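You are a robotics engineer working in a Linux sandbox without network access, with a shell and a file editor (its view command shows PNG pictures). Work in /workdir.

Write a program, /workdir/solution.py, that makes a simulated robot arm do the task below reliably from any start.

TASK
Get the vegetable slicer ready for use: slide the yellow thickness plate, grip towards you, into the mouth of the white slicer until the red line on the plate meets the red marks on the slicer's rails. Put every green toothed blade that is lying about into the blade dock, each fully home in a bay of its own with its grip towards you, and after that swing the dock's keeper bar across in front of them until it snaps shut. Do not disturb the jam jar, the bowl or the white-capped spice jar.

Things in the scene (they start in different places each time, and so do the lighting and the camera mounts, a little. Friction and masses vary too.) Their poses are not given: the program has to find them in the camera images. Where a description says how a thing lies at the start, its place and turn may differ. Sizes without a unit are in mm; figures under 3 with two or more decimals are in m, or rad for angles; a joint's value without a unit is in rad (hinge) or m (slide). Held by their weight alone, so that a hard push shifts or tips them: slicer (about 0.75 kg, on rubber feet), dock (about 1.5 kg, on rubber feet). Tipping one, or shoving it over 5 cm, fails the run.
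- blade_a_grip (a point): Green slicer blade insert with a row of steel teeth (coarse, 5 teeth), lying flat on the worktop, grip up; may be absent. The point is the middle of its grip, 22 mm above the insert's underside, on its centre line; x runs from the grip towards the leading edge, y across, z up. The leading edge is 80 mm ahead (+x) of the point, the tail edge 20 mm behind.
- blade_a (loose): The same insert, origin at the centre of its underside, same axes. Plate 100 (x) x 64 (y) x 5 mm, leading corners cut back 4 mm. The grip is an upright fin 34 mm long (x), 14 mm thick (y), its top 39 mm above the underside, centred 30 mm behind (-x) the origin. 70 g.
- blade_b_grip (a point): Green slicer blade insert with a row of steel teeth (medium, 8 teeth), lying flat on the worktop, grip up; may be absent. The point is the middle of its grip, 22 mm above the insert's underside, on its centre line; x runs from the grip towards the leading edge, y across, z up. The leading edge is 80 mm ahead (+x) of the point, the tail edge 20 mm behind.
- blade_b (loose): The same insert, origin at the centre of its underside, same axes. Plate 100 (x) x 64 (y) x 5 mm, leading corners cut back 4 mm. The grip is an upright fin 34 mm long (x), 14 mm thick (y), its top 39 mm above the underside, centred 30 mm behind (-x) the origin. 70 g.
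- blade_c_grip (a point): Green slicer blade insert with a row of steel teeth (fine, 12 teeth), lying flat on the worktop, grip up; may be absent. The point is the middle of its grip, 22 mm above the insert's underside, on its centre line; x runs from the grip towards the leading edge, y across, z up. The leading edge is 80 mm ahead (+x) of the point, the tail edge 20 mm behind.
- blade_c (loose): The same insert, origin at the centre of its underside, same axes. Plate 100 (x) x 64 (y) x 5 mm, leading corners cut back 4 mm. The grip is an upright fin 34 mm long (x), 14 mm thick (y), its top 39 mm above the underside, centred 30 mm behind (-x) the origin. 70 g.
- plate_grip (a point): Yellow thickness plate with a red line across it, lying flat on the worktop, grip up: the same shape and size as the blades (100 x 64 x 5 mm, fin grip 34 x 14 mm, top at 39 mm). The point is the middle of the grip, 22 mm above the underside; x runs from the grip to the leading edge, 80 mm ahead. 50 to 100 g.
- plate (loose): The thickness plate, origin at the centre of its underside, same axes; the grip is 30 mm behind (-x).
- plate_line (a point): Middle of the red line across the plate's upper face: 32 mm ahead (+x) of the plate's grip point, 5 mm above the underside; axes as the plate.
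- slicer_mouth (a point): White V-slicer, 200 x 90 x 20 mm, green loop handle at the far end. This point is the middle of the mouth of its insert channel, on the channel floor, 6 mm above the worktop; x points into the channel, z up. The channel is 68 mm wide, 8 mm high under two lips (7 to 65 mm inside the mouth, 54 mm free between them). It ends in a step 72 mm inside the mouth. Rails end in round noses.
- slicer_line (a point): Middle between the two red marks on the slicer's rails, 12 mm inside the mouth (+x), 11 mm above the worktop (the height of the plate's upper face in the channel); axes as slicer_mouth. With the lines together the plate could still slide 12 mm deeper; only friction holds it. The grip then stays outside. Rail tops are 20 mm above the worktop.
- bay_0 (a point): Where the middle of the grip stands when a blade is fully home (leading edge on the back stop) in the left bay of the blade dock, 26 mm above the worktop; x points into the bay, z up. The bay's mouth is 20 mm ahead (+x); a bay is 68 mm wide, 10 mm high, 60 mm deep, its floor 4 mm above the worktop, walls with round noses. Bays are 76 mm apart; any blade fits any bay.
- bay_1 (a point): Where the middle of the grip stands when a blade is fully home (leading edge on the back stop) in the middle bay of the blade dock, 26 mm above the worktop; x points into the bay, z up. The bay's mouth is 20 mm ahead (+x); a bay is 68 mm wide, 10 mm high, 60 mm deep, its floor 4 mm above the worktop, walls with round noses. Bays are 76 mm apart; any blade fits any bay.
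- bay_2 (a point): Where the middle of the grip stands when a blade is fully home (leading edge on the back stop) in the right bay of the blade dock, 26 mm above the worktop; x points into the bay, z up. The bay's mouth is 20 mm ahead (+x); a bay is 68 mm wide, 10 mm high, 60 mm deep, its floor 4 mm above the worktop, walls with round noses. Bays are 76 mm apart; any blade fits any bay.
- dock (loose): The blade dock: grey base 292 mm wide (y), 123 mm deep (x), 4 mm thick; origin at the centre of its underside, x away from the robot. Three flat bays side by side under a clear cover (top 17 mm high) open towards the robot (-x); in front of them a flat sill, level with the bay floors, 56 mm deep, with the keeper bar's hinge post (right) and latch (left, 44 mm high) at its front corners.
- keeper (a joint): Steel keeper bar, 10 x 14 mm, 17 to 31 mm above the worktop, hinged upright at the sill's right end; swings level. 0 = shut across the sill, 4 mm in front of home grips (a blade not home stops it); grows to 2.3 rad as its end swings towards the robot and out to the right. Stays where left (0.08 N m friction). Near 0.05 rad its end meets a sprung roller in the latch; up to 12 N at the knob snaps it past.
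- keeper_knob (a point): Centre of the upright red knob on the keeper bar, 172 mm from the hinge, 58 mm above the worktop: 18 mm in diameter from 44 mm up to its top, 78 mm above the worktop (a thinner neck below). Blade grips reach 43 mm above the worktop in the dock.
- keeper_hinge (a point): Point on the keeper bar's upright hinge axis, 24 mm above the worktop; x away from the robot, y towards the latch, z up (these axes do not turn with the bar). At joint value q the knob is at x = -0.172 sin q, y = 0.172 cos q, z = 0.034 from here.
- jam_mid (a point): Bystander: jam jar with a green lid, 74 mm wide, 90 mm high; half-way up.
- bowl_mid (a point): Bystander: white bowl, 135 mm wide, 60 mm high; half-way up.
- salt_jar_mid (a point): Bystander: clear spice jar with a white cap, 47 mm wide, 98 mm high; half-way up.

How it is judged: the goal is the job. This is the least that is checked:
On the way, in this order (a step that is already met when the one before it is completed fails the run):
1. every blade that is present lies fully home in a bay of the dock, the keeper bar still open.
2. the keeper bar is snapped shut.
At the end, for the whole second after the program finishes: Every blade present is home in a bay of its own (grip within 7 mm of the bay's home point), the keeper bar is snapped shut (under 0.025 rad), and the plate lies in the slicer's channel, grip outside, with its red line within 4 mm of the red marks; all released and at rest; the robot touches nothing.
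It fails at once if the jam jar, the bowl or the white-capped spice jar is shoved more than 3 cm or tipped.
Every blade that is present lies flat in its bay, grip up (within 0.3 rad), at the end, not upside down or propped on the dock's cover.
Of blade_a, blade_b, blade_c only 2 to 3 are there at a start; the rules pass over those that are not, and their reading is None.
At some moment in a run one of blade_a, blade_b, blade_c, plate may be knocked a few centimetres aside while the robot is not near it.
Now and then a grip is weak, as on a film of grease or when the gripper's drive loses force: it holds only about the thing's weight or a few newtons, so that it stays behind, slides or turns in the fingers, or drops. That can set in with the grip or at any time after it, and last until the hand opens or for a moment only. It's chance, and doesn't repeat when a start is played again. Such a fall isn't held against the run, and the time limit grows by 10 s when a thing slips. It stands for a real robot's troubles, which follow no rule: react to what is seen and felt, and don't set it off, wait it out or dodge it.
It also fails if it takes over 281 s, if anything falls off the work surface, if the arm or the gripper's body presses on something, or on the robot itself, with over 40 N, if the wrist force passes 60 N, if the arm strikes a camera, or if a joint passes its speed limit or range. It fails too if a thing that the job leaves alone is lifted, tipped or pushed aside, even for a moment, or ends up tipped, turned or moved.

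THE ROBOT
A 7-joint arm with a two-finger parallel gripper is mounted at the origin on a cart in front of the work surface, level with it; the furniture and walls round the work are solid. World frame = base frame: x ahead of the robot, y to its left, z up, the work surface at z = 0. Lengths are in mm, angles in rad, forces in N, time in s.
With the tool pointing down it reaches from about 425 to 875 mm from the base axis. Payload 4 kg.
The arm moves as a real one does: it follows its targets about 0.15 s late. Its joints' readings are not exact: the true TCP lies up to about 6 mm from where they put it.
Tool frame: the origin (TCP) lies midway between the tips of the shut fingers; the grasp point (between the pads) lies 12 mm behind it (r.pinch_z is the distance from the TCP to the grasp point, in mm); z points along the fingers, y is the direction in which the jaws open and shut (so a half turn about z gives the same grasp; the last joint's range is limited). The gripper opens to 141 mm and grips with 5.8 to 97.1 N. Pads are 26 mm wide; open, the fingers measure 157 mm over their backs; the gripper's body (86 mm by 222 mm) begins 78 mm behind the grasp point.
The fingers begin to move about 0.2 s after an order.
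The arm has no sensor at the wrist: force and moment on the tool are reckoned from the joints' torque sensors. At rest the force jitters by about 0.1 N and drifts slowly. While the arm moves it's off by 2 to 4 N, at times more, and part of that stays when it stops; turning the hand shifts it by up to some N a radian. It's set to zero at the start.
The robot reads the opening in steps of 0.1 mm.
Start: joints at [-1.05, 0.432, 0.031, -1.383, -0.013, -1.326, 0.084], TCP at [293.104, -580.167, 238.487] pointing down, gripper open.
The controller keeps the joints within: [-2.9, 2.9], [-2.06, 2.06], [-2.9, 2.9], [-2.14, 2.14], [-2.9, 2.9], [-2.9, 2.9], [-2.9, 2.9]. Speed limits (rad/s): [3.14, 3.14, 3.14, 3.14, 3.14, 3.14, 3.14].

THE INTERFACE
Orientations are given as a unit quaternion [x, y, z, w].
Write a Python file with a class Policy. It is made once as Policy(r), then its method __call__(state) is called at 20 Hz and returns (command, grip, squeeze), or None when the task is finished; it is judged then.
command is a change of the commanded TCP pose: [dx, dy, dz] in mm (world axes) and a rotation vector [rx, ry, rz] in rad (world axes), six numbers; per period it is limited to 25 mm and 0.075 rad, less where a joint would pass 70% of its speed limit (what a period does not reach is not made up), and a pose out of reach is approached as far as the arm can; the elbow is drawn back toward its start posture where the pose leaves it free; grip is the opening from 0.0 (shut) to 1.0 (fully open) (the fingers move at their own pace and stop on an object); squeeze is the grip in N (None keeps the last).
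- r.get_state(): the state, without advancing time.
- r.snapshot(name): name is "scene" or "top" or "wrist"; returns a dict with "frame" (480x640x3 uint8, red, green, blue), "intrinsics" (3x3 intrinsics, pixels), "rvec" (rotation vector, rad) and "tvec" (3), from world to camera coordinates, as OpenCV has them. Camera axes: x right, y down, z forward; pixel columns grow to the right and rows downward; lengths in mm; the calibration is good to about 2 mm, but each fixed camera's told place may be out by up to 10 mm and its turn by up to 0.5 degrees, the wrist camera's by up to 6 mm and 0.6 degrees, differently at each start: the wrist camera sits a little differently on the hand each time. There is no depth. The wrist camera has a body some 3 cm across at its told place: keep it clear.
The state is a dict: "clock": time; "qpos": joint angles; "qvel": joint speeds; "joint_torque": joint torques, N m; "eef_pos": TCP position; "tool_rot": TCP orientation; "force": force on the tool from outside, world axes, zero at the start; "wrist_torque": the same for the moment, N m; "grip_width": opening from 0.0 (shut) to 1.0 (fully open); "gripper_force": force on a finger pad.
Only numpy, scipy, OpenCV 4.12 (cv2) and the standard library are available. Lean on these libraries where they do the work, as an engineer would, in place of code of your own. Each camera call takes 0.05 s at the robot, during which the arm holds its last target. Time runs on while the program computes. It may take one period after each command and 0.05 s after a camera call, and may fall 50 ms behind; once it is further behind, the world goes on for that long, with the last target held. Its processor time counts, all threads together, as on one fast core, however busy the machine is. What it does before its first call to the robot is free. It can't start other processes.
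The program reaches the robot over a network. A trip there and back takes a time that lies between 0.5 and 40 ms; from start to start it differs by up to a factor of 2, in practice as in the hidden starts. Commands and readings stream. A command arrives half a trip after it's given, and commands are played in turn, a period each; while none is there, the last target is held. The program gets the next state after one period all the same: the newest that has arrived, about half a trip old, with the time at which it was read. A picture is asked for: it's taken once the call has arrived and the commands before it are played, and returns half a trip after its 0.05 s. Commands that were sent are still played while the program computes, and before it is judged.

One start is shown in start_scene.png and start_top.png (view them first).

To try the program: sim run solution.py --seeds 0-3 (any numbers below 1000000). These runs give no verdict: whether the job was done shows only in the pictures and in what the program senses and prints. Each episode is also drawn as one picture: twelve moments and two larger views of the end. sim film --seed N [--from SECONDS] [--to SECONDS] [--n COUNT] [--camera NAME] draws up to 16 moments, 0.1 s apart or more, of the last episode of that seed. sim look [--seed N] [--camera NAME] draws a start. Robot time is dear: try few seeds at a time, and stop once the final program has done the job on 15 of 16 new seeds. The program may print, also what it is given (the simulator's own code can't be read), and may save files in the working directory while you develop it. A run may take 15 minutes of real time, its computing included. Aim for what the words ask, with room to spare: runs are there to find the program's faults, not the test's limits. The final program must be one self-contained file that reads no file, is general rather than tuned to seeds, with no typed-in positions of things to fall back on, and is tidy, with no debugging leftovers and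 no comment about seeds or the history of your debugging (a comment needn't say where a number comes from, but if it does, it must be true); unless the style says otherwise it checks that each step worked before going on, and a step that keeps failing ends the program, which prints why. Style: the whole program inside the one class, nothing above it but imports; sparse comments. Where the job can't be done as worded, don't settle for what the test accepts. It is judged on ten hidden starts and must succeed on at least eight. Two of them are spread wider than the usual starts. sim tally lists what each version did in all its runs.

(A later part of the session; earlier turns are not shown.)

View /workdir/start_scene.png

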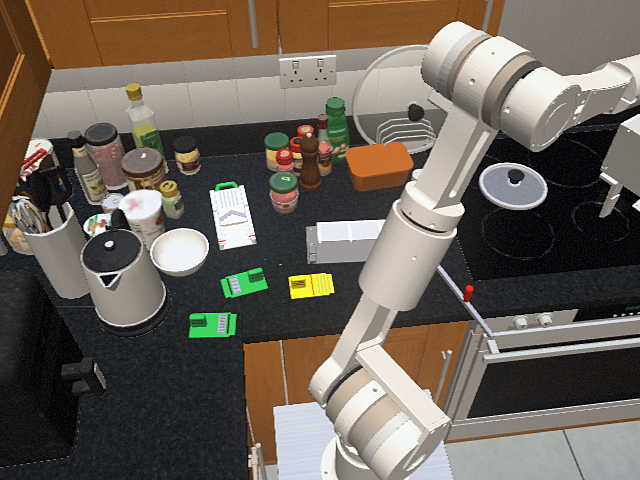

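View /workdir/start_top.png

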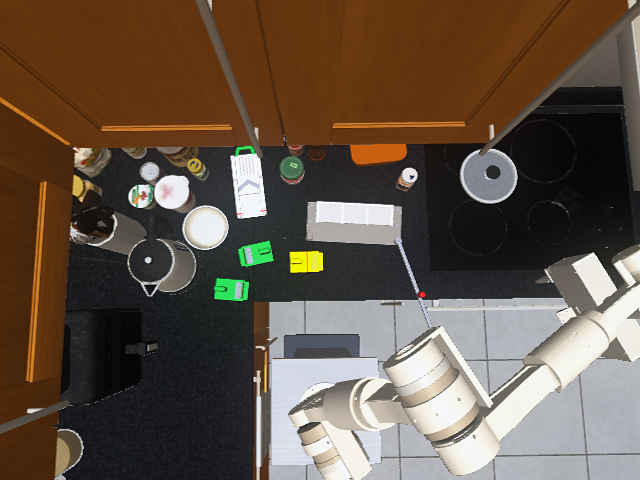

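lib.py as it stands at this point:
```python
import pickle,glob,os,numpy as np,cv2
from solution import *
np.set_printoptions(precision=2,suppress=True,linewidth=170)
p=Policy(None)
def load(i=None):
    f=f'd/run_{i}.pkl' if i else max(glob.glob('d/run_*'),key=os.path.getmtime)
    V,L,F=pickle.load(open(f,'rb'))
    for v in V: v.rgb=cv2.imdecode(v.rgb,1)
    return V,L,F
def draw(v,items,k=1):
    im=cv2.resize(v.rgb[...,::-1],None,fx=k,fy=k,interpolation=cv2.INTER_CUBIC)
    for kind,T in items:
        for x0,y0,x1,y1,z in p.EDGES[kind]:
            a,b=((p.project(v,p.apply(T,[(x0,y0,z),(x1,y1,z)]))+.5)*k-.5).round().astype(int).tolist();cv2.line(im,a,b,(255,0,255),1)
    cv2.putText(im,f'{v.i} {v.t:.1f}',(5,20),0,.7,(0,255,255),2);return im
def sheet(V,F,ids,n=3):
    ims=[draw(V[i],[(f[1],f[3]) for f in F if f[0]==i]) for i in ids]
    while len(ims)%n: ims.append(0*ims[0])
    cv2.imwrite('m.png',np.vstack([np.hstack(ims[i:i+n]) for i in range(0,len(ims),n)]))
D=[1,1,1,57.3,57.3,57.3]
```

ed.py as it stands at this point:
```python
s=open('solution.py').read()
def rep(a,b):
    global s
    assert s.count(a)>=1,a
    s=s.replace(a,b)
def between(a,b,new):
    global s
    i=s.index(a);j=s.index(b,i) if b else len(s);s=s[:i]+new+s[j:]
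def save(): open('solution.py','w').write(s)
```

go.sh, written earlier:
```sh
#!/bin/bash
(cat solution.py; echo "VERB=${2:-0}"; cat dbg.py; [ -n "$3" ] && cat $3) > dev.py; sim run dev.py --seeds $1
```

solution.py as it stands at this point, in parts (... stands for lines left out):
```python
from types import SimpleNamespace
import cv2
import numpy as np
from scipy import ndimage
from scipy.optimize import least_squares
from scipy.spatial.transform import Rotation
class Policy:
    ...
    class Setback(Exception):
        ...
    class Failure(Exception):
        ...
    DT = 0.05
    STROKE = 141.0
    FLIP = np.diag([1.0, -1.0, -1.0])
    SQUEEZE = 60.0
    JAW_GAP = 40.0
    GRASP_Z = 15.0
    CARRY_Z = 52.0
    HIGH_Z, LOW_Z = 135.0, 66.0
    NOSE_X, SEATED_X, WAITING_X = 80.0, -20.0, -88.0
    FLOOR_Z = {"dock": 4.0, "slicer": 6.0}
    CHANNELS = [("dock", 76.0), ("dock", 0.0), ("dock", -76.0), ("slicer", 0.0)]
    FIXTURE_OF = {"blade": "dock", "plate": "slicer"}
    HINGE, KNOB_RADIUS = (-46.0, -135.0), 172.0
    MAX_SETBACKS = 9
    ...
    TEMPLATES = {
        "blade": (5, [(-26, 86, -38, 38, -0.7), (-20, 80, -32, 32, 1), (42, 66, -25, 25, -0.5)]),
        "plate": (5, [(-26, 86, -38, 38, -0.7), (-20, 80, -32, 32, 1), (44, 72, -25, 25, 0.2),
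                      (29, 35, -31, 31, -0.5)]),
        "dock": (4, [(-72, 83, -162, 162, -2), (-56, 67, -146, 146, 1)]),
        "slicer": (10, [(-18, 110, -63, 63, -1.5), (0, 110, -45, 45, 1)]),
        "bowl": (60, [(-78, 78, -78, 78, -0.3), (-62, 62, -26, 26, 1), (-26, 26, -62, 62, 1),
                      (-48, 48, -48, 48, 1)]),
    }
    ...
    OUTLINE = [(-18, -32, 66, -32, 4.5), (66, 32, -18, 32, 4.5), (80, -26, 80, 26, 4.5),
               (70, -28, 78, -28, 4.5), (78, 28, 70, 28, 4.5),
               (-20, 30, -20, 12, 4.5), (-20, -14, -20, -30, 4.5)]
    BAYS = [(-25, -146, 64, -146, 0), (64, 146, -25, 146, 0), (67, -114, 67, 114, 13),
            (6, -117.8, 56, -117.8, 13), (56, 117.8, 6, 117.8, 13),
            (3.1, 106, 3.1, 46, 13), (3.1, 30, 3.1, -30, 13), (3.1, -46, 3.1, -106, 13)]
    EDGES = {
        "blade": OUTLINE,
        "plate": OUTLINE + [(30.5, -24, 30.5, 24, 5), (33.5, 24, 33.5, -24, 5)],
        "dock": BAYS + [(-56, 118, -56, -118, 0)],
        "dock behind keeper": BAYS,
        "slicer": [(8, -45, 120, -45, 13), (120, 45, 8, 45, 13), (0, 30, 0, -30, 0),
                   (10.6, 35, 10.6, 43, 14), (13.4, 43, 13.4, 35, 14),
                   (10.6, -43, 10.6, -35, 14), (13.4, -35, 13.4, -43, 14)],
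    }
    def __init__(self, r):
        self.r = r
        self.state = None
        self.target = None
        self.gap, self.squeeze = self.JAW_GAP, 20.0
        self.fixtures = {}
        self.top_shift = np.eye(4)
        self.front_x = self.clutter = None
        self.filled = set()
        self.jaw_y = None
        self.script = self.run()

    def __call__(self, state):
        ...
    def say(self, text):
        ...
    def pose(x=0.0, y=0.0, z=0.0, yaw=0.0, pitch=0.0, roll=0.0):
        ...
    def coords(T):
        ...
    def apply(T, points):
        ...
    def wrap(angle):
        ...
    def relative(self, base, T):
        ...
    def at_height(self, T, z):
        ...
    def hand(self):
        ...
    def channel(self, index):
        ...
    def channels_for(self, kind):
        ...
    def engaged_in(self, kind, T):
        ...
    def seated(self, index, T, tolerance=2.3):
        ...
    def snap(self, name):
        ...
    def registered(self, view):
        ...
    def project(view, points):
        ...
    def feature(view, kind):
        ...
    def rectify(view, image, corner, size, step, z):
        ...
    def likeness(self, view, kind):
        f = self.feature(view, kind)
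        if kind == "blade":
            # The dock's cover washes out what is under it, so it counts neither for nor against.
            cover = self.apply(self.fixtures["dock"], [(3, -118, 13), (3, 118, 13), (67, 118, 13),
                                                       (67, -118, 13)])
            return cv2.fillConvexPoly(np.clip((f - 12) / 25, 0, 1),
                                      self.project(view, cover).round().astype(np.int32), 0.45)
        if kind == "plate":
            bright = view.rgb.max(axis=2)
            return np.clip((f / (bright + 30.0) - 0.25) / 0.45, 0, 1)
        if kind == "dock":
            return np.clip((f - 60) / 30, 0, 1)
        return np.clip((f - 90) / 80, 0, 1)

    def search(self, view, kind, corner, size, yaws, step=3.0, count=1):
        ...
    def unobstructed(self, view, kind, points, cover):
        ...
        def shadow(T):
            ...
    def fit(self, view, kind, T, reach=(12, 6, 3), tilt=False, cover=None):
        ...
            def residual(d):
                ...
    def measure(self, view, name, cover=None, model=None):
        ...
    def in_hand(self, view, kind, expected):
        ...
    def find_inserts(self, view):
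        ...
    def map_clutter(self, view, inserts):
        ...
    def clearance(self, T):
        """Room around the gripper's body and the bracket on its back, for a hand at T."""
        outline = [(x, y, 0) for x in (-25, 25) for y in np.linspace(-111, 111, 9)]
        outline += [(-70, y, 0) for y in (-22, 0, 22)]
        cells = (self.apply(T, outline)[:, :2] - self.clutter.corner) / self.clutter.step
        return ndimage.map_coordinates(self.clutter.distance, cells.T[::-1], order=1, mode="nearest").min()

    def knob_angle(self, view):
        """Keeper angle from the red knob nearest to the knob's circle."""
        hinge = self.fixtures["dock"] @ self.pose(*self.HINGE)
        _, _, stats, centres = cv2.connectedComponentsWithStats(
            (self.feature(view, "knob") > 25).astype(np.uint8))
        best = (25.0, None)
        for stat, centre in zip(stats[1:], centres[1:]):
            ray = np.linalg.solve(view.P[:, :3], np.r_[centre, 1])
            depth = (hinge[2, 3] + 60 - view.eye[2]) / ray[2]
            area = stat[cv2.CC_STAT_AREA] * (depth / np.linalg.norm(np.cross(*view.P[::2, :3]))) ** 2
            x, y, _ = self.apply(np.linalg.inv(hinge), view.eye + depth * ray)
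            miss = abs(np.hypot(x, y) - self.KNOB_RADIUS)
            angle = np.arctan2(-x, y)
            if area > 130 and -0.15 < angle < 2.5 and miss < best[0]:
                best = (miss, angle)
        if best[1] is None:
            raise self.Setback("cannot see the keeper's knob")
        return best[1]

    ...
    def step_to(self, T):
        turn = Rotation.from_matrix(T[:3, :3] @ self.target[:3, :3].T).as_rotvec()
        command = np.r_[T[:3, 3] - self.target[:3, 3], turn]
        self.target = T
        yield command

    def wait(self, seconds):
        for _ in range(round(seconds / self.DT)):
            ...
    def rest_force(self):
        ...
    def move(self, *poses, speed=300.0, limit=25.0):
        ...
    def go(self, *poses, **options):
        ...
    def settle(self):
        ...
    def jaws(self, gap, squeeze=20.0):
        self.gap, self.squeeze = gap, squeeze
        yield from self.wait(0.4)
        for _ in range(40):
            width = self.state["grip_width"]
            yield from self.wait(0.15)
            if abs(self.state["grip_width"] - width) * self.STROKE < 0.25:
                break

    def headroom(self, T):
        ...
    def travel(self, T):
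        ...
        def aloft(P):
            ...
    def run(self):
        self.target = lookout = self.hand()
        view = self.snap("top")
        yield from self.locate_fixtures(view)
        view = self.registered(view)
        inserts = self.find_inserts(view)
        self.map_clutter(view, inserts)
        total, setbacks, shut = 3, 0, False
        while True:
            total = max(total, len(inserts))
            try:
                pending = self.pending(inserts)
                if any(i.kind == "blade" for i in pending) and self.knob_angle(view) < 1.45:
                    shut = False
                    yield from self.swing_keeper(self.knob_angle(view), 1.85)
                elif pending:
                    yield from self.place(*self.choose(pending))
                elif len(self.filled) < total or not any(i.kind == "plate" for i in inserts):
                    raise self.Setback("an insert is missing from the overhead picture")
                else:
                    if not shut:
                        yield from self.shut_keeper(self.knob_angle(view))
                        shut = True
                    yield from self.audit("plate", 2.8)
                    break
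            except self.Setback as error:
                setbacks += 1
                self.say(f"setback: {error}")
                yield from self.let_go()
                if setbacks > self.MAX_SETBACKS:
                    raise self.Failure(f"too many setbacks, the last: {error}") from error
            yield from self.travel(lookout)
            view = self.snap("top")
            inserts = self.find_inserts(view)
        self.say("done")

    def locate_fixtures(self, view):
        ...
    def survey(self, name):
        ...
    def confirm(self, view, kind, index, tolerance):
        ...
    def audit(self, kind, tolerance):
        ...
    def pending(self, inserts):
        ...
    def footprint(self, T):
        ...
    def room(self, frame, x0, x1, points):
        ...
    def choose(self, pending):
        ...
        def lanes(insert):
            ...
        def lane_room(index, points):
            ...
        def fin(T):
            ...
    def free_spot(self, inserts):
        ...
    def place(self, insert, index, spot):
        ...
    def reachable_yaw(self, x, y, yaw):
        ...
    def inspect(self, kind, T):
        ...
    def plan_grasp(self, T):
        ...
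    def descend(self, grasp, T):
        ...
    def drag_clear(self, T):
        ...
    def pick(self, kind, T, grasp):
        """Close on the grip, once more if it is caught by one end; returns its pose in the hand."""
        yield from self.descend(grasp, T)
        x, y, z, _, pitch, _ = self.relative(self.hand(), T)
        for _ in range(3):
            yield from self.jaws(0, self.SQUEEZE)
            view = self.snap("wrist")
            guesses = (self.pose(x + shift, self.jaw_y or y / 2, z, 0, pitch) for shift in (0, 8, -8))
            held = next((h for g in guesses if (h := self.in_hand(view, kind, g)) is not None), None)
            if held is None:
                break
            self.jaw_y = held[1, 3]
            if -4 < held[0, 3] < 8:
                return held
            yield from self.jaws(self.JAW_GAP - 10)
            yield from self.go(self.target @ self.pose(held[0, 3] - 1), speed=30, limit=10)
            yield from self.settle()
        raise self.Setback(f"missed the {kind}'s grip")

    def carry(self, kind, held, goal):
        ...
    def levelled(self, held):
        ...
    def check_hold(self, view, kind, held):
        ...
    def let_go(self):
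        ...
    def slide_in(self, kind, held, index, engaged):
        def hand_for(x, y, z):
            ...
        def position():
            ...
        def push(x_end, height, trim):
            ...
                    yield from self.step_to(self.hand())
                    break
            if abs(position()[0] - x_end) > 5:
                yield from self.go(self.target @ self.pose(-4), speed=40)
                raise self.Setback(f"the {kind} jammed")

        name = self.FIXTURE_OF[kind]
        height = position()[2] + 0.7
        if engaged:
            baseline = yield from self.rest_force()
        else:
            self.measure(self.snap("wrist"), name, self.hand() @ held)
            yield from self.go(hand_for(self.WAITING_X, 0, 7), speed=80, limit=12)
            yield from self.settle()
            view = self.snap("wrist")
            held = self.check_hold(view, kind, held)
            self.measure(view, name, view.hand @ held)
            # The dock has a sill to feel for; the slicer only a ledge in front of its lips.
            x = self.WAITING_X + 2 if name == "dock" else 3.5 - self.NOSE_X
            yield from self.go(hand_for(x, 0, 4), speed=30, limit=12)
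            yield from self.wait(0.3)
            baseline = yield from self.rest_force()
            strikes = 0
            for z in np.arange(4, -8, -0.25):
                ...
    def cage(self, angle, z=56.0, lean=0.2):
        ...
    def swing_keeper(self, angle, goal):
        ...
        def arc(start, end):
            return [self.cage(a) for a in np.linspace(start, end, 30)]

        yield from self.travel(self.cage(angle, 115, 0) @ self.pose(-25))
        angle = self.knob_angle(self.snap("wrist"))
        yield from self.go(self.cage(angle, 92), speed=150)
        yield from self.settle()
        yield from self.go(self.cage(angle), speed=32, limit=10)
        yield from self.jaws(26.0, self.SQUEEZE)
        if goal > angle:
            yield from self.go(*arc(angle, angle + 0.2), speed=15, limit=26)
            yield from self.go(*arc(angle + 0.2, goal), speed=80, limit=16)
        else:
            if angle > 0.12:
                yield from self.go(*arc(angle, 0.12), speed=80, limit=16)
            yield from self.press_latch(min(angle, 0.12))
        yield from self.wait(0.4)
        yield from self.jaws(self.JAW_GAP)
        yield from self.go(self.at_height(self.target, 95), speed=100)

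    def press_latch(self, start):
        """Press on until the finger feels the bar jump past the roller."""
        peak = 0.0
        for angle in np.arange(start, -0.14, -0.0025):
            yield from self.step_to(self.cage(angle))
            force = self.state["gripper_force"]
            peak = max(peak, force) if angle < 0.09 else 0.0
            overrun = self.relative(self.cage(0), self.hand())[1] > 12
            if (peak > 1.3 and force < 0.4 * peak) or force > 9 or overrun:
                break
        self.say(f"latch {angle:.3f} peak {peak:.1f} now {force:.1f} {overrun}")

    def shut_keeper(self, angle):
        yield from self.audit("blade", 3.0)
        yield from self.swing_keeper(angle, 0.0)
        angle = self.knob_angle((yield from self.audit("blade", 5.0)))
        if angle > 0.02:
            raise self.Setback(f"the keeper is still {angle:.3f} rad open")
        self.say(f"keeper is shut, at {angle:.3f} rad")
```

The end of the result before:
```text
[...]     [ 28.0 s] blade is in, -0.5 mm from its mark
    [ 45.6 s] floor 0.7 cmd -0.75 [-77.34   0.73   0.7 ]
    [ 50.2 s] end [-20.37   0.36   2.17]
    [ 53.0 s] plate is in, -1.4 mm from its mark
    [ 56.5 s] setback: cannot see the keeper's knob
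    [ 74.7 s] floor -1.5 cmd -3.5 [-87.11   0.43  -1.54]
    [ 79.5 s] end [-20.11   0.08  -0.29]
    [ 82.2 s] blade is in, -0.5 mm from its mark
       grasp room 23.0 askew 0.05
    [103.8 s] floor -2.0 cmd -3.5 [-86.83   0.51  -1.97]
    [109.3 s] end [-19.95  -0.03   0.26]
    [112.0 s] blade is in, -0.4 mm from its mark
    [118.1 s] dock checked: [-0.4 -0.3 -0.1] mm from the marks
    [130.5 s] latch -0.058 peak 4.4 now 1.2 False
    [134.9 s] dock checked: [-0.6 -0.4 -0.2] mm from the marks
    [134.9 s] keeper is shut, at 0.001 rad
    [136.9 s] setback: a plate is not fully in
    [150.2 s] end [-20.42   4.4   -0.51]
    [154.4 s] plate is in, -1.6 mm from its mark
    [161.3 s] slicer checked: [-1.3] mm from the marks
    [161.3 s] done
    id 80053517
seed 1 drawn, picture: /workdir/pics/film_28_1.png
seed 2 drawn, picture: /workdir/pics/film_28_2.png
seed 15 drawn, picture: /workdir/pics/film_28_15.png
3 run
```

```bash
cd /workdir; cat >> lib.py <<'E'
def multi(specs,n=3):
    ims=[]
    for rid,spans,top in specs:
        V,L,F=load(rid)
        for v in V:
            if any(a<v.t<b for a,b in spans) and (top or v.hand is not None):
                ims.append(draw(v,[(f[1],f[3]) for f in F if f[0]==v.i]))
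                for f in F:
                    if f[0]==v.i: print(rid,f[0],f[1],p.coords(f[3])*D,round(f[4],2),p.relative(v.hand,f[3])*D if f[6].get('tilt') else '')
    while len(ims)%n: ims.append(0*ims[0])
    cv2.imwrite('m.png',np.vstack([np.hstack(ims[i:i+n]) for i in range(0,len(ims),n)]))
E
python3 -c "
from lib import *
multi([(77169632,[(81,83),(111,123)],1),(80053517,[(52,54),(136,138),(141,155)],0)])
for rid in (77169632,80053517):
  V,L,F=load(rid);dock=[f[3] for f in F if f[1]=='dock'][-1];p.fixtures['dock']=dock
  for v in V:
    if v.hand is None:
      f=p.feature(v,'knob');n,_,st,c=cv2.connectedComponentsWithStats((f>25).astype('u1'))
      print([(s[4],k.round().tolist()) for s,k in zip(st[1:].tolist(),c[1:]) if k[1]>270 and 380<k[0]<480])
"
```

View /workdir/m.png

```text
77169632 38 dock behind keeper [551.03 -80.07   3.14   2.     0.     0.  ] 1.0 
77169632 38 blade [530.51 -80.34  -0.03   2.14   0.     0.  ] 1.0 
77169632 38 blade [ 527.93 -152.85   -0.16   -4.11    0.      0.  ] 0.95 
77169632 40 blade [ 527.71 -152.86    0.68   -4.09    0.      0.  ] 1.0 
77169632 40 blade [ 527.7  -152.86    0.66   -4.04   -0.59   -0.  ] 1.0 [ 31.93  -1.31 -65.08  -4.05  -0.78   0.11]
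77169632 41 blade [ 527.55 -152.95    1.4    -4.02   -0.5    -0.3 ] 0.0 [  2.91   4.74 -14.25  -0.01  -0.7   -0.21]
77169632 41 blade [ 535.52 -153.51    1.48   -4.     -0.43   -0.33] 0.0 [ 10.9    4.74 -14.15   0.01  -0.64  -0.24]
77169632 41 blade [ 519.57 -152.39    1.37   -4.01   -0.44   -0.28] 0.0 [ -5.09   4.74 -14.32  -0.    -0.65  -0.19]
80053517 19 slicer [596.46 205.52   3.33   5.62   0.     0.  ] 0.99 
80053517 19 plate [575.14 203.69   1.24   5.49   0.     0.  ] 0.73 
80053517 43 slicer [597.08 205.88   2.69   5.62   0.     0.  ] 0.99 
80053517 43 plate [569.99 208.73   0.73  -1.     0.     0.  ] 1.0 
80053517 45 plate [568.99 209.26   1.05  -1.49   0.     0.  ] 0.82 
80053517 45 plate [569.24 209.17   0.41  -0.89  -4.51   0.41] 1.0 [ 32.89  -1.54 -65.37  -0.79  -4.69   0.56]
80053517 46 plate [569.04 209.42   1.78  -1.3   -4.67   1.27] 1.0 [  3.57  -0.27 -13.71  -0.49  -4.85   1.41]
80053517 47 slicer [596.24 206.46   3.53   5.28   0.     0.  ] 0.98 
80053517 47 plate [574.48 207.51   2.14   2.06   0.     0.  ] 0.8 
[(42, [416.0, 287.0])]
[(42, [416.0, 286.0])]
[(43, [416.0, 287.0])]
[]
[(43, [416.0, 287.0])]
[(43, [416.0, 287.0])]
[(43, [416.0, 287.0])]
[(42, [416.0, 286.0])]
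[(42, [416.0, 286.0])]
[(43, [416.0, 287.0])]
[(43, [416.0, 287.0])]
[(42, [416.0, 287.0])]
[(43, [416.0, 287.0])]
[(39, [422.0, 293.0])]
[(40, [422.0, 293.0])]
[(7, [421.0, 291.0])]
[(39, [422.0, 293.0])]
[(39, [422.0, 293.0])]
[(40, [422.0, 293.0])]
[]
[]
```

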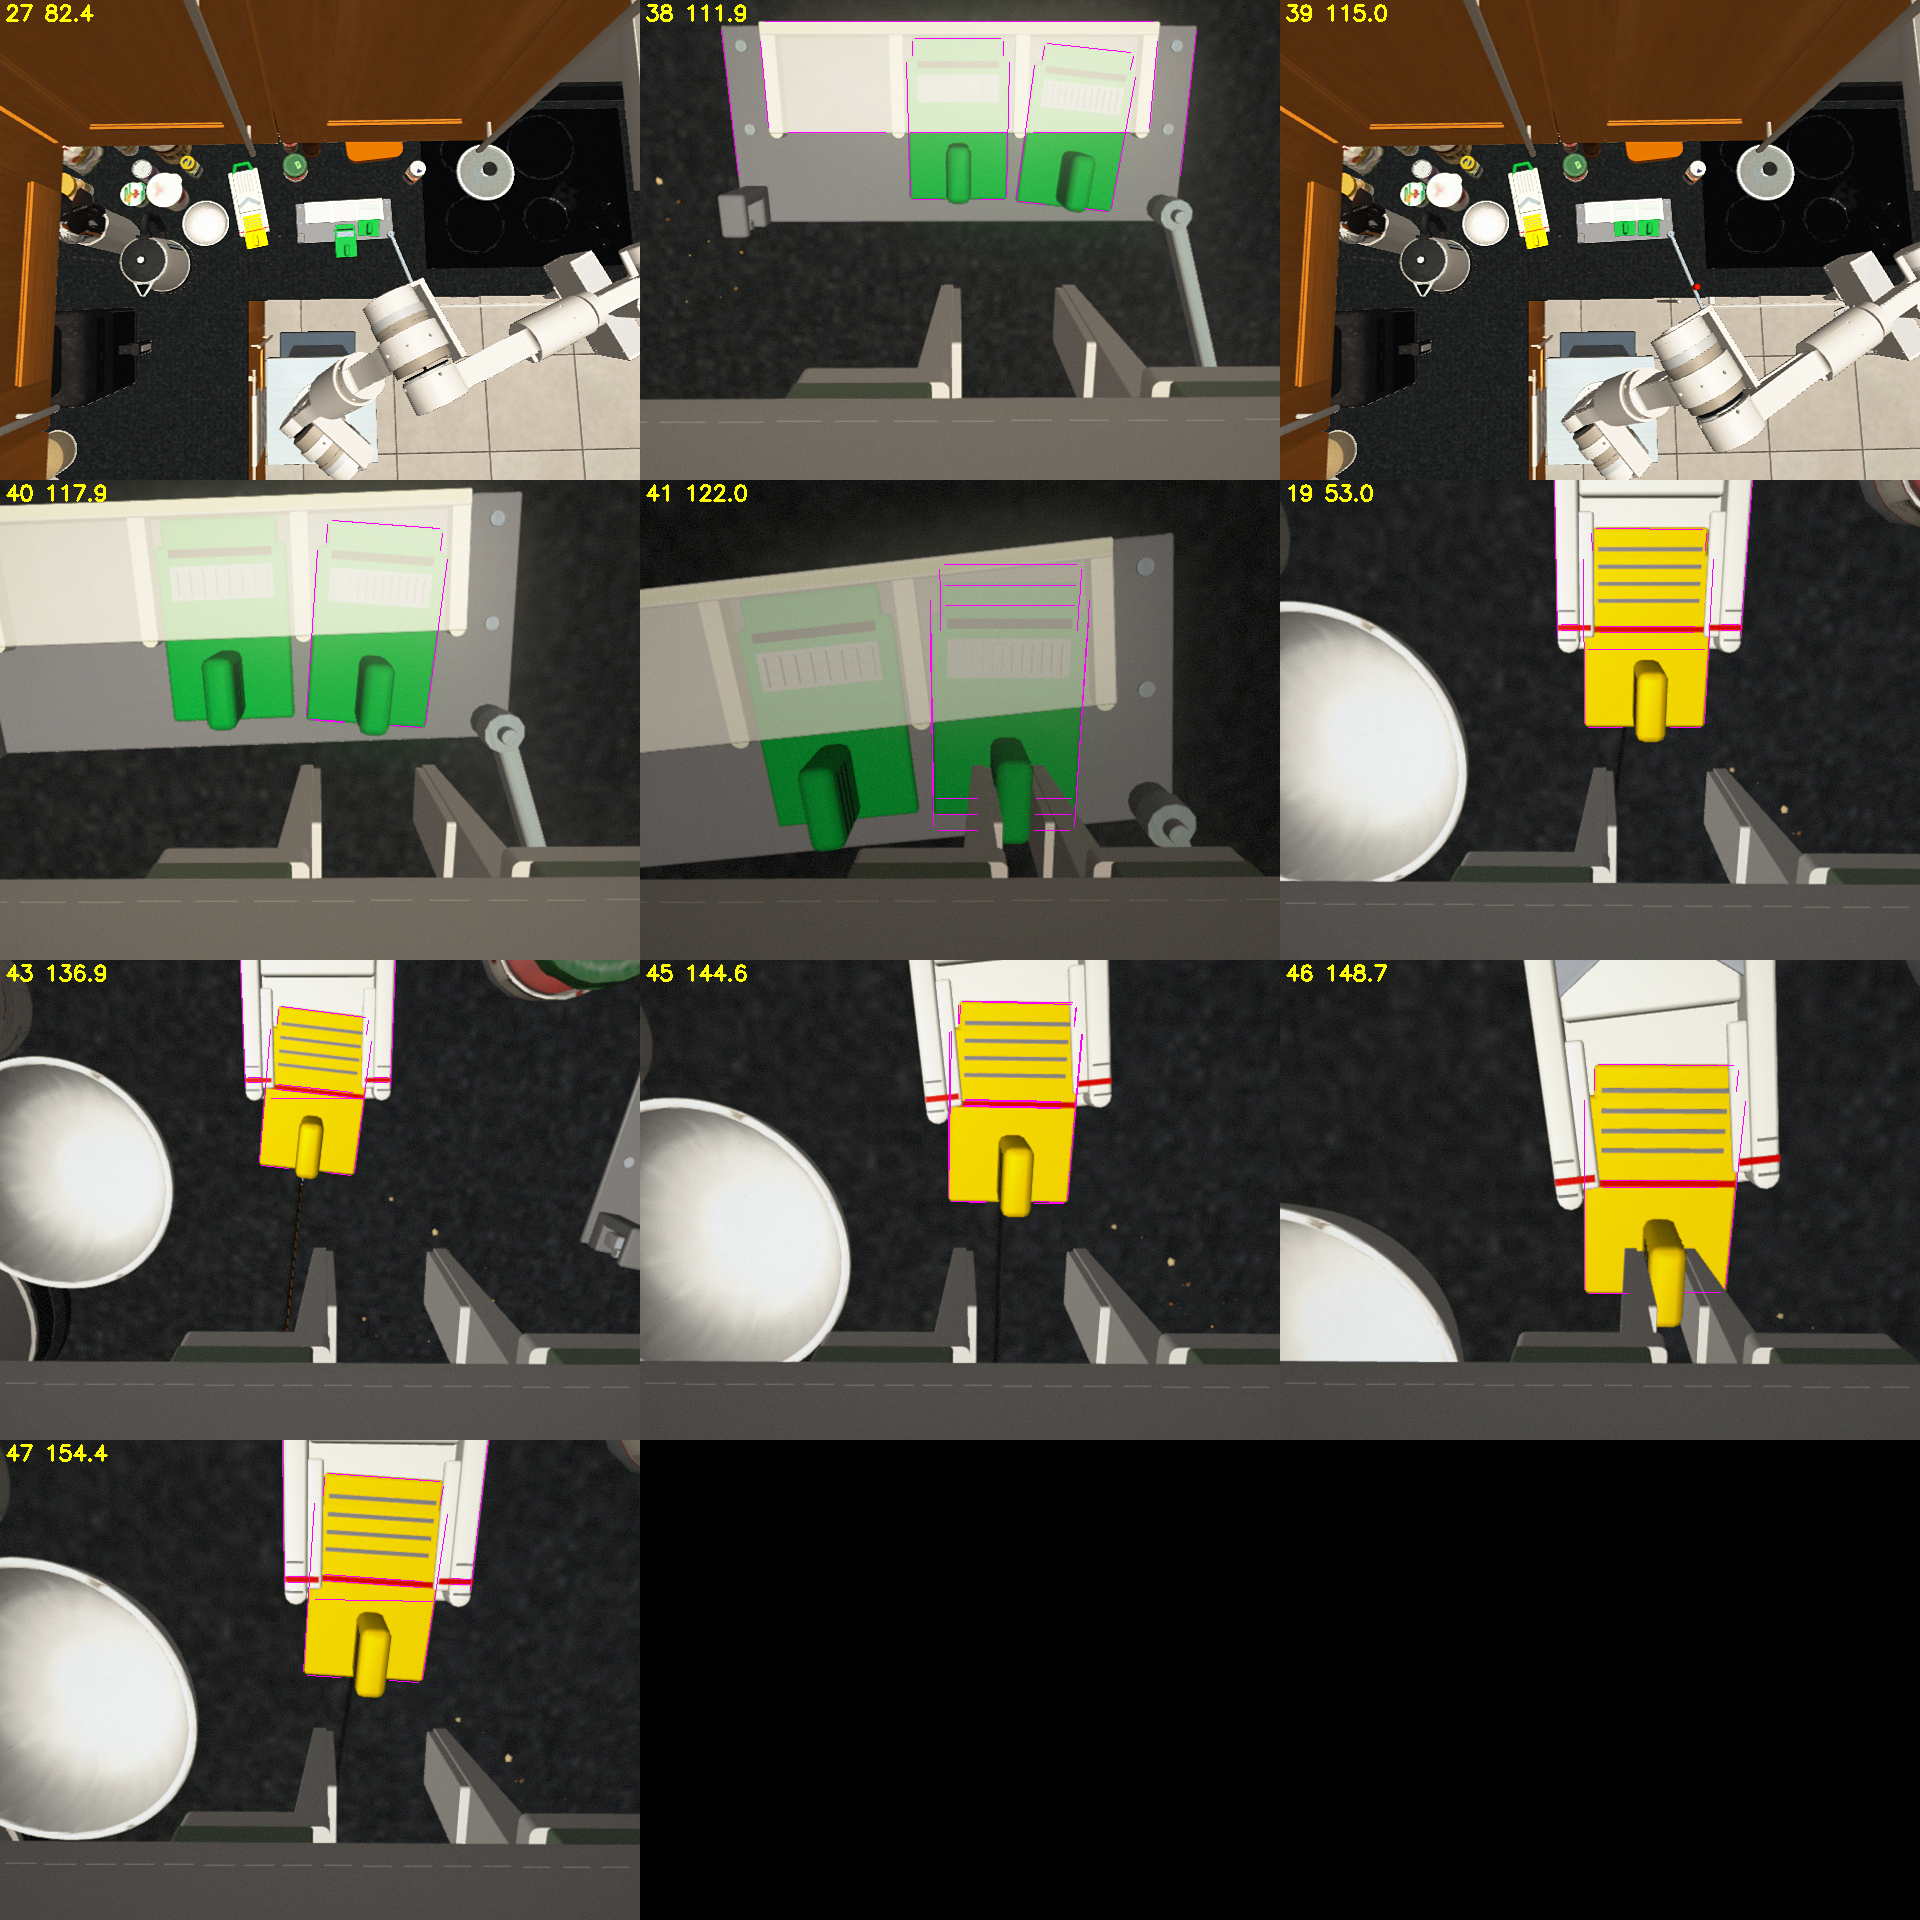

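```bash
cd /workdir; python3 - <<'E'
from ed import *
rep("""        self.target = T
        yield command
""","""        self.target = T
        parts = int(max(np.linalg.norm(command[:3]) / 23, np.linalg.norm(turn) / 0.07)) + 1
        for _ in range(parts):
            yield command / parts
""")
rep("""        if kind == "dock":
            return np.clip((f - 60) / 30, 0, 1)
        return np.clip((f - 90) / 80, 0, 1)
""","""        f /= max(np.percentile(f[::4, ::4], 98), 100)
        if kind == "dock":
            return np.clip((f - 0.25) / 0.12, 0, 1)
        return np.clip((f - 0.37) / 0.33, 0, 1)
""")
rep("""        if best[1] is None:
            raise self.Setback("cannot see the keeper's knob")
        return best[1]
""","""        if best[1] is None and last_seen is None:
            raise self.Setback("cannot see the keeper's knob")
        self.keeper = last_seen if best[1] is None else best[1]
        return self.keeper
""")
rep("def knob_angle(self, view):","def knob_angle(self, view, last_seen=None):")
rep("self.jaw_y = None","self.jaw_y = self.keeper = None")
rep("""                if any(i.kind == "blade" for i in pending) and self.knob_angle(view) < 1.45:
                    shut = False
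                    yield from self.swing_keeper(self.knob_angle(view), 1.85)""","""                angle = self.knob_angle(view, self.keeper)
                if angle < 1.45 and any(i.kind == "blade" for i in pending):
                    shut = False
                    yield from self.swing_keeper(angle, 1.85)""")
rep("self.shut_keeper(self.knob_angle(view))","self.shut_keeper(angle)")
rep("""        yield from self.wait(0.4)
        yield from self.jaws(self.JAW_GAP)
        yield from self.go(self.at_height(self.target, 95)""","""        self.keeper = goal
        yield from self.wait(0.4)
        yield from self.jaws(self.JAW_GAP)
        yield from self.go(self.at_height(self.target, 95)""")
rep("""        self.target = lookout = self.hand()
""","""        self.target = lookout = self.hand()
        posture = np.array(self.state["qpos"])
""")
rep("""            yield from self.travel(lookout)
""","""            yield from self.travel(lookout)
            for _ in range(40):
                if np.abs(self.state["qpos"] - posture).max() > 0.2:
                    yield np.zeros(6)
""")
rep("""            if held is None:
                break
            self.jaw_y""","""            if held is None:
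                # Too little shows of a blade in a bay, but there it cannot have moved much.
                if self.engaged_in(kind, T) is not None and 9 < view.gap < 20:
                    return self.pose(x, self.jaw_y or y, z, 0, pitch)
                break
            self.jaw_y""")
rep("""        height = position()[2] + 0.7
        if engaged:
            baseline = yield from self.rest_force()
""","""        if engaged:
            # A plate that sticks out far tips over the floor's edge.
            x, _, z, _, pitch, _ = self.relative(self.channel(index), self.hand() @ held)
            height = z + 1.0 + (x * np.sin(pitch) if name == "slicer" else 0)
            baseline = yield from self.rest_force()
            for share in np.linspace(0.1, 1, 10):
                rest = self.relative(self.target, hand_for(x, 0, height))
                yield from self.step_to(self.target @ self.pose(*rest * share))
            yield from self.wait(0.4)
""")
between("    def press_latch","    def shut_keeper",'''    def press_latch(self, start):
        """Press on until the finger has felt the bar jump past the roller and meet its stop."""
        peak, snapped = 0.0, False
        for angle in np.arange(start, -0.14, -0.0025):
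            yield from self.step_to(self.cage(angle))
            force = self.state["gripper_force"]
            peak = max(peak, force) if angle < 0.09 else 0.0
            overrun = self.relative(self.cage(0), self.hand())[1] > 12
            if overrun or force > (1.5 if snapped else 9):
                break
            if not snapped and peak > 1.3 and force < 0.3 * peak:
                snapped = True
                yield from self.wait(0.3)
        self.say(f"latch {angle:.3f} peak {peak:.1f} now {force:.1f} {snapped} {overrun}")

''')
save()
E
python3 - <<'E'
from lib import *
# knob estimate versus the bar's own edges
for rid in (69328162,80053517):
    V,L,F=load(rid);f=[f for f in F if f[1]=='dock behind keeper'][-1];v=V[f[0]];dock=f[3];p.fixtures['dock']=dock
    for y in(-80,0,80,110):
        xs=np.arange(-62,-30,.1);uv=p.project(v,p.apply(dock,np.c_[xs,0*xs+y,0*xs+27]))[None].astype('f4');g=np.gradient(cv2.remap(p.feature(v,'dock'),uv,None,1)[0])
        print(rid,y,round(xs[g.argmax()],1),round(xs[g.argmin()],1))
    print(p.knob_angle(v))
E
python3 t_top.py 2>&1 | tail -2;  ./go.sh 1,2,3,4 0 | grep -v "floor -\?[0-3]\|  end\|s\] end"
```

```text
69328162 -80 -50.8 -41.2
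69328162 0 -51.0 -41.2
69328162 80 -51.2 -41.3
69328162 110 -51.0 -41.7
0.012965218234180766
80053517 -80 -50.6 -41.5
80053517 0 -50.8 -41.9
80053517 80 -50.7 -41.3
80053517 110 -50.7 -41.2
0.0013704093276632637
                                                                                             ~~~~~~~~~~~^^^
IndexError: only integers, slices (`:`), ellipsis (`...`), numpy.newaxis (`None`) and integer or boolean arrays are valid indices
seed 1: ran (137.85 s, 1.93 s of it while the program computed)
  peaks (forces smoothed over 0.04 s; joint_speed as a share of its limit): {'wrist_N': 15.36, 'joint_speed': 0.65}
  printed:
    [ 27.8 s] blade is in, -0.5 mm from its mark
    [ 55.5 s] plate is in, -0.5 mm from its mark
    [ 87.2 s] blade is in, -0.6 mm from its mark
    [ 94.5 s] setback: a blade is not fully in
    [110.1 s] blade is in, -0.4 mm from its mark
    [116.5 s] dock checked: [-0.4 -0.3] mm from the marks
    [130.2 s] latch -0.113 peak 5.1 now 4.0 False True
    [134.6 s] dock checked: [-0.3 -0.2] mm from the marks
    [134.6 s] keeper is shut, at 0.002 rad
    [136.4 s] slicer checked: [-0.3] mm from the marks
    [136.4 s] done
    id 77169632
seed 2: ran (169.72 s, 2.57 s of it while the program computed)
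  peaks (forces smoothed over 0.04 s; joint_speed as a share of its limit): {'wrist_N': 11.21, 'joint_speed': 0.5}
  printed:
    [ 28.1 s] blade is in, -0.5 mm from its mark
    [ 54.1 s] plate is in, -0.7 mm from its mark
    [ 84.4 s] blade is in, -0.4 mm from its mark
       grasp room 23.0 askew 0.05
    [115.2 s] blade is in, -0.4 mm from its mark
    [122.2 s] dock checked: [-0.4 -0.3 -0.1] mm from the marks
    [135.5 s] latch -0.103 peak 4.6 now 2.9 False True
    [139.9 s] dock checked: [-0.4 -0.3 -0.2] mm from the marks
    [139.9 s] keeper is shut, at 0.001 rad
    [141.9 s] setback: a plate is not fully in
    [159.7 s] plate is in, +1.5 mm from its mark
    [168.3 s] slicer checked: [1.5] mm from the marks
    [168.3 s] done
    id 80053517
seed 3: ran (166.97 s, 2.11 s of it while the program computed)
  peaks (forces smoothed over 0.04 s; joint_speed as a share of its limit): {'wrist_N': 10.51, 'joint_speed': 0.61}
  printed:
    [ 26.9 s] blade is in, -0.5 mm from its mark
    [ 53.1 s] plate is in, -0.8 mm from its mark
    [ 82.0 s] blade is in, -0.7 mm from its mark
       grasp room 11.1 askew -0.25
    [112.3 s] blade is in, -0.7 mm from its mark
    [119.5 s] dock checked: [-0.4 -0.6 -0.4] mm from the marks
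    [132.4 s] latch -0.045 peak 4.3 now 3.7 True False
    [136.6 s] dock checked: [-0.5 -0.6 -0.4] mm from the marks
    [136.6 s] keeper is shut, at 0.001 rad
    [138.7 s] setback: a plate is not fully in
    [156.7 s] plate is in, +0.1 mm from its mark
    [165.4 s] slicer checked: [0.2] mm from the marks
    [165.4 s] done
    id 79867991
seed 4: ran (140.27 s, 1.79 s of it while the program computed)
  peaks (forces smoothed over 0.04 s; joint_speed as a share of its limit): {'wrist_N': 10.95, 'joint_speed': 0.66}
  printed:
    [ 27.7 s] blade is in, -0.6 mm from its mark
    [ 55.8 s] blade is in, -0.7 mm from its mark
    [ 83.5 s] plate is in, -0.8 mm from its mark
    [113.2 s] blade is in, -0.7 mm from its mark
    [119.6 s] dock checked: [-0.3 -0.4 -0.4] mm from the marks
    [132.4 s] latch -0.040 peak 4.2 now 3.7 True False
    [136.8 s] dock checked: [-0.4 -0.5 -0.4] mm from the marks
    [136.8 s] keeper is shut, at 0.008 rad
    [138.8 s] slicer checked: [-0.9] mm from the marks
    [138.8 s] done
    id 70408155
seed 1 drawn, picture: /workdir/pics/film_32_1.png
seed 2 drawn, picture: /workdir/pics/film_32_2.png
seed 3 drawn, picture: /workdir/pics/film_32_3.png
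seed 4 drawn, picture: /workdir/pics/film_32_4.png
4 run
```

```bash
cd /workdir; python3 -c "
from lib import *
for rid,a,b in((77169632,126.8,130.8),(80053517,132.2,136),(70408155,129.5,133)):
  V,L,F=load(rid);dock=[f[3] for f in F if f[1].startswith('dock') and V[f[0]].t<a][-1];o=[]
  for st,T,g in L[::2]:
      p.state=st
      if a<st['clock']<b: o.append((round(p.relative(dock,p.hand())[0]+46,1),round(st['gripper_force'],1)))
  print(rid,np.array(o).T);print([(p.coords(f[3])*D)[[0,1,3]] for f in F if f[1].startswith('dock')][-2:])
"
```

View /workdir/pics/film_32_3.png

```text
77169632 [[-17.1 -16.3 -15.3 -14.3 -13.4 -12.5 -11.6 -10.8  -9.9  -9.   -8.2  -7.3  -6.4  -5.6  -4.7  -3.8  -2.9  -2.1  -2.   -2.   -1.7  -1.5  -1.4  -1.3  -1.   -0.7   0.1
    2.    6.7   6.6   6.6   6.7   6.8   7.    8.2   8.7   8.8   8.8   8.8   8.9]
 [  0.2   0.2   0.2   0.2   0.2   0.2   0.2   0.2   0.2   0.2   0.2   0.2   0.3   0.3   0.3   0.3   0.3   0.4   0.6   0.6   1.6   2.7   3.4   4.    4.2   4.5   4.1
    3.1   3.1   2.9   3.5   4.1   4.8   4.8   4.    4.1   4.7   5.2   5.8   6.4]]
[array([550.99, -79.99,   1.99]), array([552.82, -80.25,   1.83])]
80053517 [[-12.9 -12.  -11.1 -10.3  -9.4  -8.6  -7.7  -6.8  -6.   -5.1  -4.2  -3.4  -2.5  -1.6  -0.8  -0.8  -0.7  -0.5  -0.3  -0.2  -0.1   0.2   0.7   2.    5.1   7.5   7.6
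    7.6   7.6   8.6  10.2  11.1  11.8  12.7  13.5  13.9  14.   14.1]
 [  0.2   0.2   0.2   0.2   0.2   0.2   0.2   0.2   0.2   0.2   0.3   0.3   0.3   0.3   0.5   0.5   0.8   1.8   2.9   3.6   4.1   4.3   4.4   3.7   1.4   2.6   3.2
    3.9   4.6   3.3   2.8   2.9   3.    2.9   2.9   2.9   3.1   3.6]]
[array([ 559.79, -140.11,   -5.73]), array([ 566.05, -141.3 ,   -6.21])]
70408155 [[-18.5 -17.4 -16.3 -15.3 -14.4 -13.6 -12.7 -11.8 -11.  -10.1  -9.3  -8.4  -7.5  -6.7  -5.8  -5.4  -5.4  -5.3  -5.   -4.9  -4.8  -4.6  -4.2  -3.1  -0.6   2.9   2.9
    2.9   3.    3.    3.    3.5   3.6   3.9   4.5]
 [  0.2   0.2   0.2   0.2   0.2   0.2   0.2   0.2   0.2   0.2   0.2   0.2   0.2   0.2   0.2   0.5   0.5   1.2   2.4   3.4   3.9   4.2   4.1   3.9   2.2   1.4   2.3
    3.    3.7   4.2   4.7   3.5   3.9   3.5   3.3]]
[array([ 573.74, -141.98,   -5.26]), array([ 575.38, -142.28,   -5.43])]
```

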